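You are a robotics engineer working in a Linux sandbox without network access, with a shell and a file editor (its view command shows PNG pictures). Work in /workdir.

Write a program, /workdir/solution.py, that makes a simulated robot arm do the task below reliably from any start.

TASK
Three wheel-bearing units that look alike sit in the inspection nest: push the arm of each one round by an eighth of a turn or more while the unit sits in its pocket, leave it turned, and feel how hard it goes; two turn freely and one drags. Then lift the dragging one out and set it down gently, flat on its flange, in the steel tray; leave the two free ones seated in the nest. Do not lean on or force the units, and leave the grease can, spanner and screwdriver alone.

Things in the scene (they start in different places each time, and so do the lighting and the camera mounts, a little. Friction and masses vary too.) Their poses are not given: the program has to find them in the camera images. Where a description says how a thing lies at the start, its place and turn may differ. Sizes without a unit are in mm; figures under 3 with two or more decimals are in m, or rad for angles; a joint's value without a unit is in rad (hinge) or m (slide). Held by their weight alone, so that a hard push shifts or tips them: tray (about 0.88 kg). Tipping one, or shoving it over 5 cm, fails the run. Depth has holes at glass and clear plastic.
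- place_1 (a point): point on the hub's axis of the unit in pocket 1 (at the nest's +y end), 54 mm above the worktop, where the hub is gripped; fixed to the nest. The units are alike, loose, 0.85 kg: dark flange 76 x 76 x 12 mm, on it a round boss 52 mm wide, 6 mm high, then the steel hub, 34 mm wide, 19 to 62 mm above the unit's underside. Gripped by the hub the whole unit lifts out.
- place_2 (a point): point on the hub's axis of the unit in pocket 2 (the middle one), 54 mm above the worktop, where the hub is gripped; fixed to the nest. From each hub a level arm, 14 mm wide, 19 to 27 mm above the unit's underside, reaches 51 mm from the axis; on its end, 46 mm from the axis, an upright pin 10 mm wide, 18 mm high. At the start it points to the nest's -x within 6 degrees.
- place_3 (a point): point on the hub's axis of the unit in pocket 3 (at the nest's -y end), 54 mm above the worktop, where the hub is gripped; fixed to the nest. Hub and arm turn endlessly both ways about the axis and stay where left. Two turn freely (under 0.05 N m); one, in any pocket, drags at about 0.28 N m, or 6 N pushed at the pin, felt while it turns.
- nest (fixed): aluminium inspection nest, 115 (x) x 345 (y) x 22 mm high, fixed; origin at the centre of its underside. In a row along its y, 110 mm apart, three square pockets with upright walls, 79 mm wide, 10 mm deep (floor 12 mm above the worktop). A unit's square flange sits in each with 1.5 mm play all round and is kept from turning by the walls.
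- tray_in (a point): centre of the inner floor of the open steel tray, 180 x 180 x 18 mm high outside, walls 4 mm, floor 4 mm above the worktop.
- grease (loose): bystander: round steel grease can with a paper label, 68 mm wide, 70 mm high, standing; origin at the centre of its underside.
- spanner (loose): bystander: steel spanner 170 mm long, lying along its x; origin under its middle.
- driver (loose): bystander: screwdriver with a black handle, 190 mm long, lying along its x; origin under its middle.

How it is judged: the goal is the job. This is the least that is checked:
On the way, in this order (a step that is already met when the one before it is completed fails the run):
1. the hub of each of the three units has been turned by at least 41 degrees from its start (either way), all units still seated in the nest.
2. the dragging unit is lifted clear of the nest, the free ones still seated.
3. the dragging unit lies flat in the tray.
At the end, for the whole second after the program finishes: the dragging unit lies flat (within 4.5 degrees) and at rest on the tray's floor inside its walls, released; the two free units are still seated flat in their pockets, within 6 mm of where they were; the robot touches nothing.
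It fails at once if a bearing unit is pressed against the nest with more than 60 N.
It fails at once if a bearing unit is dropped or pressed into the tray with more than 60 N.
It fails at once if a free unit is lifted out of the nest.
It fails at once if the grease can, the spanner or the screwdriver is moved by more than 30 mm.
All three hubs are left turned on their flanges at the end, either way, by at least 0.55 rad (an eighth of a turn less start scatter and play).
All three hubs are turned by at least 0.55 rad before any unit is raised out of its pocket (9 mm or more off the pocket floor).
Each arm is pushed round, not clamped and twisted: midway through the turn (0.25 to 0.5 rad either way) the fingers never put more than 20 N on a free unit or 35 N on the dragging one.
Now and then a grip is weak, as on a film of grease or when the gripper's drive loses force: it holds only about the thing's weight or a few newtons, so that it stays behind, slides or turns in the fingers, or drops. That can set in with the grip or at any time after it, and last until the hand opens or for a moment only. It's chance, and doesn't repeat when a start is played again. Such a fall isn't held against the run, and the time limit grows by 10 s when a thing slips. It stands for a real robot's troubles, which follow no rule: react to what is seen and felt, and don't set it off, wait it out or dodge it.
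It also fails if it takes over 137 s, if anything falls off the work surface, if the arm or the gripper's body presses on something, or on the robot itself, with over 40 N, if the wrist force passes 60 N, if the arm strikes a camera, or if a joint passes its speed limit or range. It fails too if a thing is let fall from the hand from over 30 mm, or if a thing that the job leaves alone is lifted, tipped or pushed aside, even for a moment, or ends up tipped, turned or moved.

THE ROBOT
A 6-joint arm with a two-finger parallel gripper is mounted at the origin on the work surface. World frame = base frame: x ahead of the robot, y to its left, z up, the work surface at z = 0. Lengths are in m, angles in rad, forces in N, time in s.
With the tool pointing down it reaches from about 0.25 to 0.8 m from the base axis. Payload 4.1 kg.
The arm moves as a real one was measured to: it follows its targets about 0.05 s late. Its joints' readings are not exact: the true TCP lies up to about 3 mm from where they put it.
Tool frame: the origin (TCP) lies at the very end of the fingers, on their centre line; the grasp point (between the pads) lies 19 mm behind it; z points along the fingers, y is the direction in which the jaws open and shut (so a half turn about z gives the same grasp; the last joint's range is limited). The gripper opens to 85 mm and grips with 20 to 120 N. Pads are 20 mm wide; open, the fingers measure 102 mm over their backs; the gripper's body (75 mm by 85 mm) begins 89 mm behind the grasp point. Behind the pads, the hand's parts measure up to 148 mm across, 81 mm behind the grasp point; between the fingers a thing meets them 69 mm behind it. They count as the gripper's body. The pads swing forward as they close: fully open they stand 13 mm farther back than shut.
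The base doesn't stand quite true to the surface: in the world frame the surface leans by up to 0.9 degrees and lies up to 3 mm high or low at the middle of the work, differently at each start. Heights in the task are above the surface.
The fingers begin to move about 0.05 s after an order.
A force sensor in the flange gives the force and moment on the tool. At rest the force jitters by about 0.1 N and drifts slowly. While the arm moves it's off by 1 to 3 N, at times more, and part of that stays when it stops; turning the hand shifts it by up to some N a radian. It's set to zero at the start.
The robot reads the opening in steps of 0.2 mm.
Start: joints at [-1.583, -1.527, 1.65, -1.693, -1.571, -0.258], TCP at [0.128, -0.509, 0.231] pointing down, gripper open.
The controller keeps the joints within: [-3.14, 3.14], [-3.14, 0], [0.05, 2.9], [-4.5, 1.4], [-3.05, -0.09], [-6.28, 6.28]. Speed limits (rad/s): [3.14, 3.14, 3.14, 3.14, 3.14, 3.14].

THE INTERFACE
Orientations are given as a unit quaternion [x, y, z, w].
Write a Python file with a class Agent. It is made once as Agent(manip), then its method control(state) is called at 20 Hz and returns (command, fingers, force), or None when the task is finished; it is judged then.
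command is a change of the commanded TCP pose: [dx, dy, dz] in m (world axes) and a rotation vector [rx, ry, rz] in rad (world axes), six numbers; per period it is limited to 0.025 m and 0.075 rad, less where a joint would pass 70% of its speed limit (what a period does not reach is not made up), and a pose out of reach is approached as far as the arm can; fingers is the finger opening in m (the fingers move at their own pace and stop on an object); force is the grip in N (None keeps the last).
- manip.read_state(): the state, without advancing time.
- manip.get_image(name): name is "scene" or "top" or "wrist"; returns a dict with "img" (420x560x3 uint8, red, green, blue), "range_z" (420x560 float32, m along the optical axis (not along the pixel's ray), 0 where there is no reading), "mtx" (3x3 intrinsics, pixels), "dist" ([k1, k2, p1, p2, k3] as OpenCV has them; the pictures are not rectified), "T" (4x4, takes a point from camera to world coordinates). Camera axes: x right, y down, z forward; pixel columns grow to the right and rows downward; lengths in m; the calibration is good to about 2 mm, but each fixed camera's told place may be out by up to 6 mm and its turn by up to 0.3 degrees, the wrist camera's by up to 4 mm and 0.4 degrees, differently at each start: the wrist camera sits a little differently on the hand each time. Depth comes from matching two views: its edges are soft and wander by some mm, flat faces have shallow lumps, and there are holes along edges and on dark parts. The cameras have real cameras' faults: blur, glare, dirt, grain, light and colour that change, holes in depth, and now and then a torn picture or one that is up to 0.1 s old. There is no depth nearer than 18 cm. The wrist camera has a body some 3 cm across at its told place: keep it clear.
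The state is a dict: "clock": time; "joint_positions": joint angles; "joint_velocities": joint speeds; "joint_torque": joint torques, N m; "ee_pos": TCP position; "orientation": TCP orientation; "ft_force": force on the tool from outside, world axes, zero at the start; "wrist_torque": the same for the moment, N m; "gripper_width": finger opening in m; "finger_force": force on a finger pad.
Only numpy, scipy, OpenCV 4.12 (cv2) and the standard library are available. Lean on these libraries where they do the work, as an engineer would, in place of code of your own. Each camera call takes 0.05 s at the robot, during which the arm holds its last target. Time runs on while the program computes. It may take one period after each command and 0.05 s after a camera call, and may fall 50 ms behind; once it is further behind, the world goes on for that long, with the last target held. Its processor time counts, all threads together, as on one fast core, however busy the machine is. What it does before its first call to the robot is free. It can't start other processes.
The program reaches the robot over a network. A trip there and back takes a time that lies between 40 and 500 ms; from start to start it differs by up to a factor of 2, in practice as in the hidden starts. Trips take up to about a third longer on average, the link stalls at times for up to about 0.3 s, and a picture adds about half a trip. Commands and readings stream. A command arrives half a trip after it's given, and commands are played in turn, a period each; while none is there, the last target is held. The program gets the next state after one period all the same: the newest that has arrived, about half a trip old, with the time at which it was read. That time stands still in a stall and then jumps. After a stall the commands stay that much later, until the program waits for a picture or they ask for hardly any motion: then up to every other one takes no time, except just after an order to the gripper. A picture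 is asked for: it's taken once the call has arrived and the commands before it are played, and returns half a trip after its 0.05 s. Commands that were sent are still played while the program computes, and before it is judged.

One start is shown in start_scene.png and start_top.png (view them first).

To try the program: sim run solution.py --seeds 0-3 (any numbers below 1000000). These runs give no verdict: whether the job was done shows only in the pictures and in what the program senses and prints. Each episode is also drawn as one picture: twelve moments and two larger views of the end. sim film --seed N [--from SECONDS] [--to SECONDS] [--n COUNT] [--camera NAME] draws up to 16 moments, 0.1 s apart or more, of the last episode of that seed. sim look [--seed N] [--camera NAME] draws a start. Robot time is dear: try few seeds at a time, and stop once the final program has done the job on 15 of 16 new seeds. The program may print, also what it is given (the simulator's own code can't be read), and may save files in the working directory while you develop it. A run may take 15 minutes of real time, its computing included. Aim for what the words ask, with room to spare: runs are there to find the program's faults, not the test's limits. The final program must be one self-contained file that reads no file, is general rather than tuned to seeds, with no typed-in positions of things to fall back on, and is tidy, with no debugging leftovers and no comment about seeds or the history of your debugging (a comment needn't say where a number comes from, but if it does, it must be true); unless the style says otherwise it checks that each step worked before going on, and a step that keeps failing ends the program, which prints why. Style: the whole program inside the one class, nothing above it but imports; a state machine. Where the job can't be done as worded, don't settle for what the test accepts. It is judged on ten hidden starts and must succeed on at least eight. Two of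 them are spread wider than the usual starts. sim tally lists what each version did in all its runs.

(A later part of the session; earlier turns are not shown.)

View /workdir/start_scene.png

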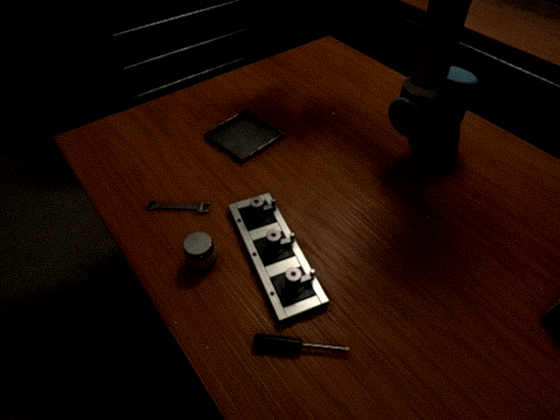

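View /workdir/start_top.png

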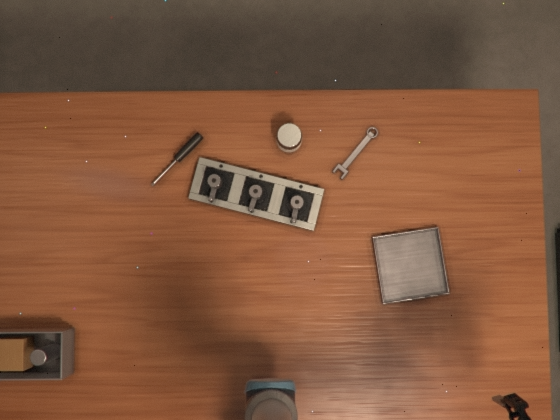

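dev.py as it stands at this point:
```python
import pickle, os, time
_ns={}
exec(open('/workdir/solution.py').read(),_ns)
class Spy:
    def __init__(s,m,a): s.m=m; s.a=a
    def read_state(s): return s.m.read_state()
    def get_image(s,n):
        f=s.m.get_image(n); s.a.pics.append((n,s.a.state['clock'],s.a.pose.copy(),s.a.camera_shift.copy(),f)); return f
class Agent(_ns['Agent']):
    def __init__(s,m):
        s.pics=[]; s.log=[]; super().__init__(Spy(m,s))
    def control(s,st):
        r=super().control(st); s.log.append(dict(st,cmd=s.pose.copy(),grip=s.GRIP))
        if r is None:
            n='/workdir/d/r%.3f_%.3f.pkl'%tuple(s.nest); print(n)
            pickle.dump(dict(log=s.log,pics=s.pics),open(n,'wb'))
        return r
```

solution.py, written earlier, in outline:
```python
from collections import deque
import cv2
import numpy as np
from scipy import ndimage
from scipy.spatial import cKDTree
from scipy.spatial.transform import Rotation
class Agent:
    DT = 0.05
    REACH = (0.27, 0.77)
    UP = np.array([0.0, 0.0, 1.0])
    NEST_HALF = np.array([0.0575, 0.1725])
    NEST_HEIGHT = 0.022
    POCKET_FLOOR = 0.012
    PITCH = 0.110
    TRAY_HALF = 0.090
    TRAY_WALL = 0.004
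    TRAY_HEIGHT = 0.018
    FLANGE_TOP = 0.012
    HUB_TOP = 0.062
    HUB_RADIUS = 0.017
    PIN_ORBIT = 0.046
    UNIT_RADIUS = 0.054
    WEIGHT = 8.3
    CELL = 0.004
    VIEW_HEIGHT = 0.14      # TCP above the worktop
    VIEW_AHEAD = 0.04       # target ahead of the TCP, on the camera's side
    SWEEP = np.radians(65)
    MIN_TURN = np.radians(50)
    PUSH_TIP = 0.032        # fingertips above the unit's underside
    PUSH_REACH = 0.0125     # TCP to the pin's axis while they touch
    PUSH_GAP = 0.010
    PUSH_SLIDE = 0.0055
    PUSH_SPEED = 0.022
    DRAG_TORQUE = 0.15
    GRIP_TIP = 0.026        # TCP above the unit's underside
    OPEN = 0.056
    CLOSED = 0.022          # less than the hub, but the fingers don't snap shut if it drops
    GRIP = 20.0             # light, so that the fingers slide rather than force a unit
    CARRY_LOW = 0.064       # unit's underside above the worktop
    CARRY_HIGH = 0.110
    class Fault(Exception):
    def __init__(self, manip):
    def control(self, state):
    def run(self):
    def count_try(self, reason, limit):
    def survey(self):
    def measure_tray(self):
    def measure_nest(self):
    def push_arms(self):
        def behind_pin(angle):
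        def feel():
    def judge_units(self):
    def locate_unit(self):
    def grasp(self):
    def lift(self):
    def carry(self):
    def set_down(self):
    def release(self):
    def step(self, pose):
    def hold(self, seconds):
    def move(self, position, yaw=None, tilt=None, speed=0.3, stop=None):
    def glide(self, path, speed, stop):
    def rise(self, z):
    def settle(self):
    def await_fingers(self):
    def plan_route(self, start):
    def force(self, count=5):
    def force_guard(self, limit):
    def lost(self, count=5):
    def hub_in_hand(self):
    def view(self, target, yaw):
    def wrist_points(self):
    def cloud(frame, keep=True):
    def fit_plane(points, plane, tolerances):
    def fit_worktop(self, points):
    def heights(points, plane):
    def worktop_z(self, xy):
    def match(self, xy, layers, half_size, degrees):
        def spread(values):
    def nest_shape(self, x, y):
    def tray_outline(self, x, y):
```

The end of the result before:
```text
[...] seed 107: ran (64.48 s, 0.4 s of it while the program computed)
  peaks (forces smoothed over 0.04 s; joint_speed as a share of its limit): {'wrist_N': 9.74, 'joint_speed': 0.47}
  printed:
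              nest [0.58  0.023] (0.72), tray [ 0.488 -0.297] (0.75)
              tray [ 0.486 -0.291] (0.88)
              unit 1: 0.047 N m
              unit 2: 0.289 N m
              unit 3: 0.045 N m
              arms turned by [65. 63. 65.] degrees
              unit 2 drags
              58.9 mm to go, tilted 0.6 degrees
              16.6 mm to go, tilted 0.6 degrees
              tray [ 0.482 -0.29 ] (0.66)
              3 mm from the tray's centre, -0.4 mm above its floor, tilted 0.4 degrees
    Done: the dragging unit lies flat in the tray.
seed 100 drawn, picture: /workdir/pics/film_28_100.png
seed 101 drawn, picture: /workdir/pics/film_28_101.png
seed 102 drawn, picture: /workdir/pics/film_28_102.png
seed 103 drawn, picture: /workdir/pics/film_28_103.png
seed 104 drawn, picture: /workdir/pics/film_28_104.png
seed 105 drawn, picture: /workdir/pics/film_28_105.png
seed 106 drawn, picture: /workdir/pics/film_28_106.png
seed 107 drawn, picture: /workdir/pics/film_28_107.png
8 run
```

```bash
cd /workdir; sim run solution.py --seeds 108-115 | grep -v ' s  [a-z_]*$'; sim tally; python3 - <<'E'
import cv2,glob,numpy as np
ims=[]
for k in range(100,116):
    im=cv2.imread(glob.glob(f'pics/film_*_{k}.png')[0])[675:]
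    im=cv2.resize(im,(960,360),interpolation=cv2.INTER_AREA); cv2.putText(im,str(k),(400,25),0,.8,(0,255,255),2); ims.append(im)
for n,o in(('a',0),('b',8)): cv2.imwrite(n+'.png',np.vstack([np.hstack(ims[i:i+2]) for i in range(o,o+8,2)]))
E
```

View /workdir/a.png

View /workdir/b.png

```text
seed 108: ran (65.88 s, 0.45 s of it while the program computed)
  peaks (forces smoothed over 0.04 s; joint_speed as a share of its limit): {'wrist_N': 11.24, 'joint_speed': 0.51}
  printed:
              nest [0.465 0.063] (0.93), tray [ 0.361 -0.297] (0.78)
              tray [ 0.365 -0.292] (0.86)
              unit 1: 0.043 N m
              unit 2: 0.051 N m
              unit 3: 0.274 N m
              arms turned by [64. 64. 60.] degrees
              unit 3 drags
              62.2 mm to go, tilted 0.7 degrees
              16.6 mm to go, tilted 0.7 degrees
              tray [ 0.361 -0.291] (0.64)
              4 mm from the tray's centre, -0.0 mm above its floor, tilted 0.6 degrees
    Done: the dragging unit lies flat in the tray.
seed 109: ran (66.75 s, 0.6 s of it while the program computed)
  peaks (forces smoothed over 0.04 s; joint_speed as a share of its limit): {'wrist_N': 9.13, 'joint_speed': 0.43}
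  printed:
              nest [0.607 0.069] (0.72), tray [ 0.495 -0.347] (0.78)
              tray [ 0.493 -0.331] (0.86)
              unit 1: 0.298 N m
              unit 2: 0.061 N m
              unit 3: 0.037 N m
              arms turned by [63. 64. 64.] degrees
              unit 1 drags
              59.3 mm to go, tilted 0.5 degrees
              16.4 mm to go, tilted 0.5 degrees
              tray [ 0.494 -0.334] (0.62)
              4 mm from the tray's centre, 0.2 mm above its floor, tilted 0.8 degrees
    Done: the dragging unit lies flat in the tray.
seed 110: ran (67.33 s, 0.33 s of it while the program computed)
  peaks (forces smoothed over 0.04 s; joint_speed as a share of its limit): {'wrist_N': 9.13, 'joint_speed': 0.44}
  printed:
              nest [0.602 0.222] (0.82), tray [ 0.474 -0.366] (0.74)
              tray [ 0.487 -0.357] (0.83)
              unit 1: 0.033 N m
              unit 2: 0.299 N m
              unit 3: 0.068 N m
              arms turned by [65. 62. 64.] degrees
              unit 2 drags
              62.1 mm to go, tilted 0.5 degrees
              16.4 mm to go, tilted 0.5 degrees
              tray [ 0.483 -0.361] (0.65)
              6 mm from the tray's centre, -0.2 mm above its floor, tilted 0.6 degrees
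    Done: the dragging unit lies flat in the tray.
seed 111: ran (66.33 s, 0.4 s of it while the program computed)
  peaks (forces smoothed over 0.04 s; joint_speed as a share of its limit): {'wrist_N': 9.92, 'joint_speed': 0.44}
  printed:
              nest [ 0.568 -0.003] (0.76), tray [ 0.576 -0.307] (0.78)
              tray [ 0.577 -0.296] (0.86)
              unit 1: 0.045 N m
              unit 2: 0.302 N m
              unit 3: 0.054 N m
              arms turned by [65. 63. 64.] degrees
              unit 2 drags
              59.0 mm to go, tilted 0.4 degrees
              16.3 mm to go, tilted 0.4 degrees
              tray [ 0.573 -0.295] (0.61)
              3 mm from the tray's centre, 0.4 mm above its floor, tilted 0.5 degrees
    Done: the dragging unit lies flat in the tray.
seed 112: ran (69.13 s, 0.53 s of it while the program computed)
  peaks (forces smoothed over 0.04 s; joint_speed as a share of its limit): {'wrist_N': 9.25, 'joint_speed': 0.5}
  printed:
              nest [0.589 0.118] (0.73), tray [ 0.593 -0.202] (0.77)
              tray [ 0.585 -0.21 ] (0.86)
              unit 1: 0.028 N m
              unit 2: 0.052 N m
              unit 3: 0.296 N m
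              arms turned by [65. 64. 63.] degrees
              unit 3 drags
              58.8 mm to go, tilted 0.1 degrees
              16.1 mm to go, tilted 0.1 degrees
              tray [ 0.589 -0.21 ] (0.65)
              4 mm from the tray's centre, -0.0 mm above its floor, tilted 0.4 degrees
    Done: the dragging unit lies flat in the tray.
seed 113: ran (71.34 s, 0.42 s of it while the program computed)
  peaks (forces smoothed over 0.04 s; joint_speed as a share of its limit): {'wrist_N': 10.37, 'joint_speed': 0.5}
  printed:
              nest [0.516 0.102] (0.93), tray [ 0.48  -0.358] (0.78)
              tray [ 0.469 -0.358] (0.87)
              unit 1: 0.036 N m
              unit 2: 0.041 N m
              unit 3: 0.288 N m
              arms turned by [66. 64. 63.] degrees
              unit 3 drags
              59.9 mm to go, tilted 0.1 degrees
              16.1 mm to go, tilted 0.1 degrees
              tray [ 0.473 -0.357] (0.64)
              5 mm from the tray's centre, -0.2 mm above its floor, tilted 0.3 degrees
    Done: the dragging unit lies flat in the tray.
seed 114: ran (70.73 s, 0.49 s of it while the program computed)
  peaks (forces smoothed over 0.04 s; joint_speed as a share of its limit): {'wrist_N': 9.04, 'joint_speed': 0.44}
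  printed:
              nest [0.431 0.102] (0.93), tray [ 0.403 -0.41 ] (0.78)
              tray [ 0.407 -0.4  ] (0.86)
              unit 1: 0.052 N m
              unit 2: 0.290 N m
              unit 3: 0.059 N m
              arms turned by [66. 62. 64.] degrees
              unit 2 drags
              58.8 mm to go, tilted 0.2 degrees
              16.2 mm to go, tilted 0.4 degrees
              tray [ 0.403 -0.403] (0.65)
              5 mm from the tray's centre, -0.1 mm above its floor, tilted 0.5 degrees
    Done: the dragging unit lies flat in the tray.
seed 115: ran (84.34 s, 0.53 s of it while the program computed)
  peaks (forces smoothed over 0.04 s; joint_speed as a share of its limit): {'wrist_N': 20.25, 'joint_speed': 0.51}
  printed:
              nest [0.458 0.075] (0.93), tray [ 0.53  -0.397] (0.79)
              tray [ 0.53  -0.395] (0.84)
              an arm could not be pushed round and felt: trying again
              arms turned by [60.  1.  1.] degrees
              unit 1: 0.319 N m
              unit 2: 0.037 N m
              unit 3: 0.061 N m
              arms turned by [122.  71.  71.] degrees
              unit 1 drags
              59.0 mm to go, tilted 0.5 degrees
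              16.5 mm to go, tilted 0.5 degrees
              tray [ 0.527 -0.393] (0.61)
              3 mm from the tray's centre, 0.4 mm above its floor, tilted 0.2 degrees
    Done: the dragging unit lies flat in the tray.
seed 108 drawn, picture: /workdir/pics/film_36_108.png
seed 109 drawn, picture: /workdir/pics/film_36_109.png
seed 110 drawn, picture: /workdir/pics/film_36_110.png
seed 111 drawn, picture: /workdir/pics/film_36_111.png
seed 112 drawn, picture: /workdir/pics/film_36_112.png
seed 113 drawn, picture: /workdir/pics/film_36_113.png
seed 114 drawn, picture: /workdir/pics/film_36_114.png
seed 115 drawn, picture: /workdir/pics/film_36_115.png
8 run
version 1, grab.py: 6 runs, on seeds 0-5; peak wrist force 0 N, highest fall 0 mm, largest shift of a thing to be left alone 0 mm
version 2, g2.py: 3 runs, on seeds 0-2; peak wrist force 4 N, highest fall 0 mm, largest shift of a thing to be left alone 0 mm
version 3, dev.py: 5 runs, on seeds 0-3; peak wrist force 21 N, highest fall 0 mm, largest shift of a thing to be left alone 1 mm
version 4, i1.py: 1 runs, on seeds 4; peak wrist force 13 N, highest fall 25 mm, largest shift of a thing to be left alone 0 mm
version 5, i2.py: 1 runs, on seeds 5; peak wrist force 41 N, highest fall 13 mm, largest shift of a thing to be left alone 0 mm
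version 6, i2.py: 1 runs, on seeds 6; peak wrist force 10 N, highest fall 39 mm, largest shift of a thing to be left alone 0 mm
version 7, dev.py: 3 runs, on seeds 7-9; peak wrist force 9 N, highest fall 0 mm, largest shift of a thing to be left alone 0 mm
version 8, solution.py as it stands: 16 runs, on seeds 100-115; peak wrist force 20 N, highest fall 0 mm, largest shift of a thing to be left alone 1 mm
```

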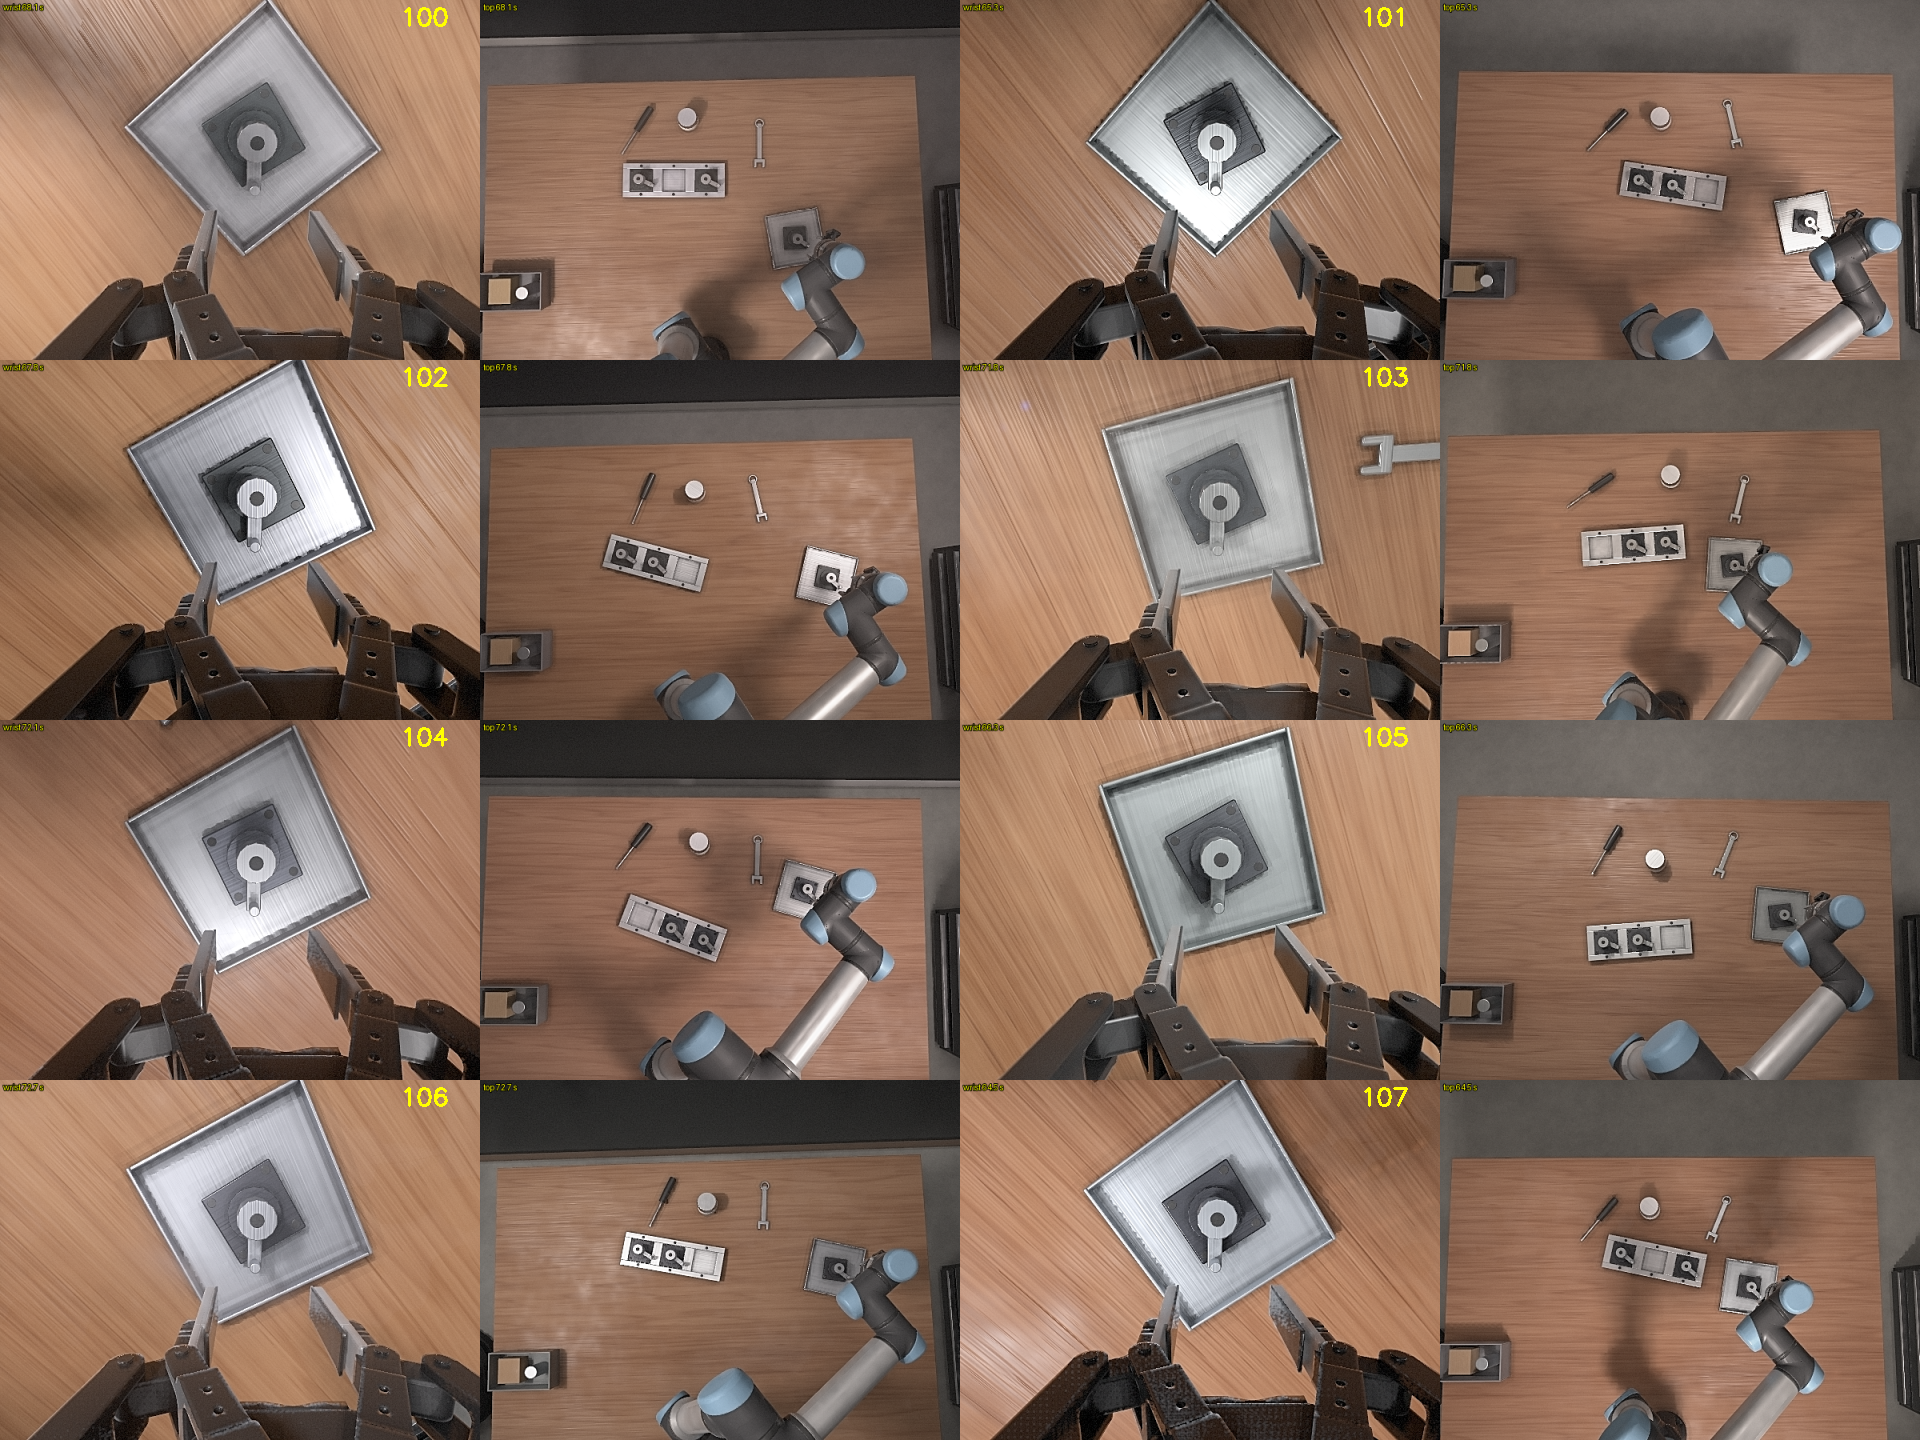

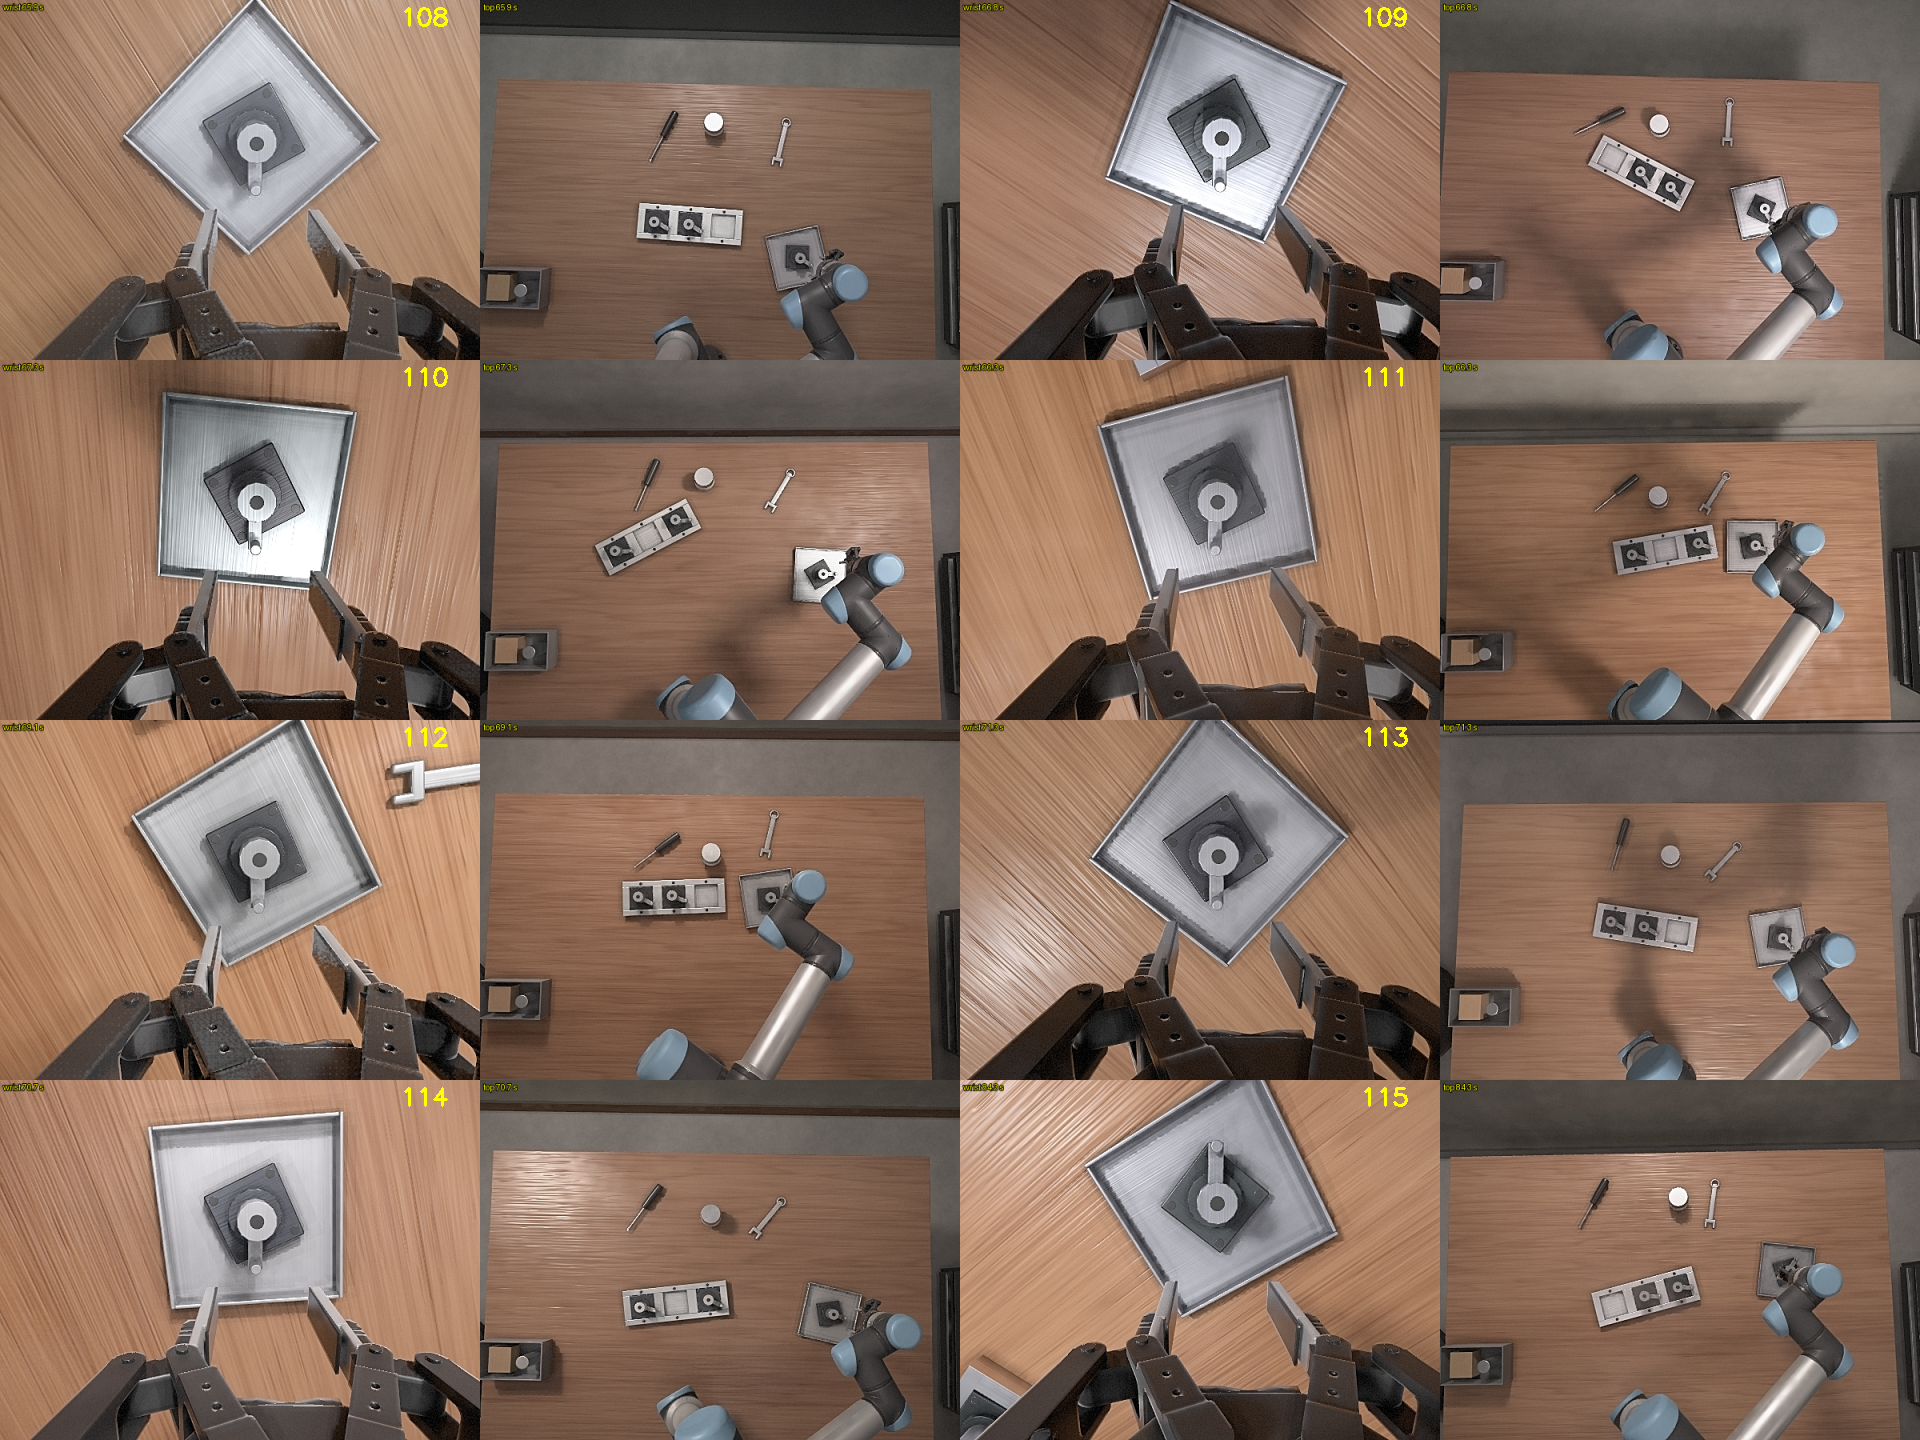

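```bash
cd /workdir; sim run dev.py --seeds 115 | grep -v ' s  [a-z_]*$'; python3 - <<'E'
import pickle,numpy as np,glob,os,cv2
from solution import Agent
np.set_printoptions(precision=1,suppress=True,linewidth=150)
fs=sorted(glob.glob('d/r*'),key=os.path.getmtime)
D=pickle.load(open(fs[-1],'rb')); L=D['log']
zmin=min(l['cmd'][2] for l in L if l['clock']<19); z=[l for l in L if l['clock']<21 and abs(l['ee_pos'][2]-zmin)<.001]
f0=z[3]['ft_force']; m0=z[3]['wrist_torque']
for l in z[::3]:
    R=Agent.orientation(l['cmd']).inv()
    print(round(l['clock'],2),R.apply(l['ee_pos']-z[3]['ee_pos'])*1e3,R.apply(l['ft_force']-f0),R.apply(l['wrist_torque']-m0))
ims=[]
for n in fs[-6:]:
    P=pickle.load(open(n,'rb'))['pics']; f=P[3][4]; ims.append(f['img'][200:400,170:450,::-1]); print(P[-1][3]*1e3)
cv2.imwrite('a.png',cv2.resize(np.vstack([np.hstack(ims[:3]),np.hstack(ims[3:])]),None,fx=2,fy=2))
E
```

View /workdir/a.png

```text
seed 115: ran (84.39 s, 0.62 s of it while the program computed)
  peaks (forces smoothed over 0.04 s; joint_speed as a share of its limit): {'wrist_N': 20.1, 'joint_speed': 0.51}
  printed:
              nest [0.458 0.075] (0.93), tray [ 0.53  -0.397] (0.79)
              tray [ 0.53  -0.398] (0.84)
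              an arm could not be pushed round and felt: trying again
              arms turned by [60.  0.  0.] degrees
              unit 1: 0.316 N m
              unit 2: 0.030 N m
              unit 3: 0.052 N m
              arms turned by [122.  70.  70.] degrees
              unit 1 drags
              59.0 mm to go, tilted 0.7 degrees
              16.6 mm to go, tilted 0.4 degrees
              tray [ 0.527 -0.394] (0.62)
              5 mm from the tray's centre, 0.4 mm above its floor, tilted 0.2 degrees
    Done: the dragging unit lies flat in the tray.
    /workdir/d/r0.455_0.074.pkl
seed 115 drawn, picture: /workdir/pics/film_37_115.png
1 run
15.54 [ 0.   0.  -0.7] [ 0.1 -0.4  0.7] [-0.  0.  0.]
15.68 [0. 0. 0.] [0. 0. 0.] [0. 0. 0.]
15.85 [ 0.  0. -0.] [ 0.1 -0.4 -0.1] [0. 0. 0.]
15.98 [ 0.   0.  -0.1] [ 0.3 -0.1 -0. ] [ 0.  0. -0.]
16.12 [ 0.  0. -0.] [ 0.1 -0.3 -0.1] [0. 0. 0.]
16.29 [-0.   0.6 -0. ] [ 0.1 -0.8 -0. ] [ 0. -0.  0.]
16.43 [ 0.   3.6 -0. ] [ 0.4 -0.5  0.3] [-0.  0.  0.]
16.6 [ 0.1  7.2 -0.1] [-0.3 -2.2  0. ] [ 0.4 -0.  -0. ]
16.73 [-0.1  9.7 -0. ] [ 0.2 -3.9 -3.5] [ 0.9 -0.  -0. ]
16.85 [-1.3 11.6 -0.1] [ 1.6 -7.1 -5.8] [ 1.9  0.4 -0. ]
17.02 [-3.5 14.5 -0.2] [ 1.3 -6.7 -5.4] [1.8 0.4 0. ]
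17.19 [-5.5 17.6 -0.2] [ 1.8 -6.5 -5.8] [ 1.8  0.4 -0. ]
17.33 [-7.  20.2 -0.2] [ 1.4 -6.7 -6.6] [ 1.8  0.5 -0. ]
17.48 [-8.4 23.2 -0.3] [ 2.1 -6.2 -6.8] [ 1.8  0.5 -0. ]
17.55 [-9.  24.5 -0.3] [ 1.3 -6.  -7.2] [ 1.7  0.5 -0. ]
17.8 [-10.9  29.7  -0.3] [ 1.8 -6.6 -7.7] [ 1.8  0.6 -0. ]
17.95 [-11.7  32.8  -0.4] [ 2.7 -6.6 -8.3] [ 1.9  0.7 -0.1]
18.03 [-12.   34.5  -0.4] [ 2.8 -7.1 -8.2] [ 1.9  0.8 -0.1]
18.24 [-12.2  39.1  -0.4] [ -3.6  -8.1 -12.4] [ 2.2 -0.9 -0.1]
18.37 [-12.1  41.1  -0.3] [ -5.1  -7.9 -13.3] [ 2.2 -1.5 -0. ]
18.48 [-11.9  43.7  -0.3] [ -7.5  -7.8 -13.8] [ 2.1 -2.2 -0. ]
18.69 [-11.   48.1  -0.3] [ -9.9  -7.1 -14.9] [ 1.9 -2.9 -0. ]
18.83 [-10.   51.2  -0.3] [-10.3  -7.2 -15.1] [ 1.7 -3.1 -0. ]
18.96 [-9.1 53.8 -0.3] [-10.5  -5.6 -15.8] [ 1.5 -3.1  0. ]
19.14 [-7.3 57.4 -0.4] [ -9.7  -4.2 -15.6] [ 1.2 -3.  -0. ]
19.23 [-6.9 56.6 -0.4] [ -6.1  -1.4 -11.5] [ 0.3 -1.7 -0. ]
19.43 [-6.4 55.2 -0.6] [-2.3  1.4 -7.2] [-0.6 -0.6  0. ]
19.57 [-6.4 55.2 -0.5] [-2.2  1.3 -7.7] [-0.5 -0.6  0. ]
19.68 [-6.4 55.3 -0.6] [-2.2  1.5 -7.3] [-0.6 -0.6  0. ]
19.9 [-6.4 55.2 -0.6] [-2.   1.1 -7.3] [-0.6 -0.6  0. ]
20.04 [-6.5 55.1 -0.8] [-0.3  1.5 -1.2] [-0.5 -0.1  0. ]
[-2.9  0.3  0. ]
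[0.2 0.6 0. ]
[0.5 2.5 0. ]
[0.9 2.3 0. ]
[-0.7 -0.3 -0. ]
[-2.5  1.8  0. ]
```

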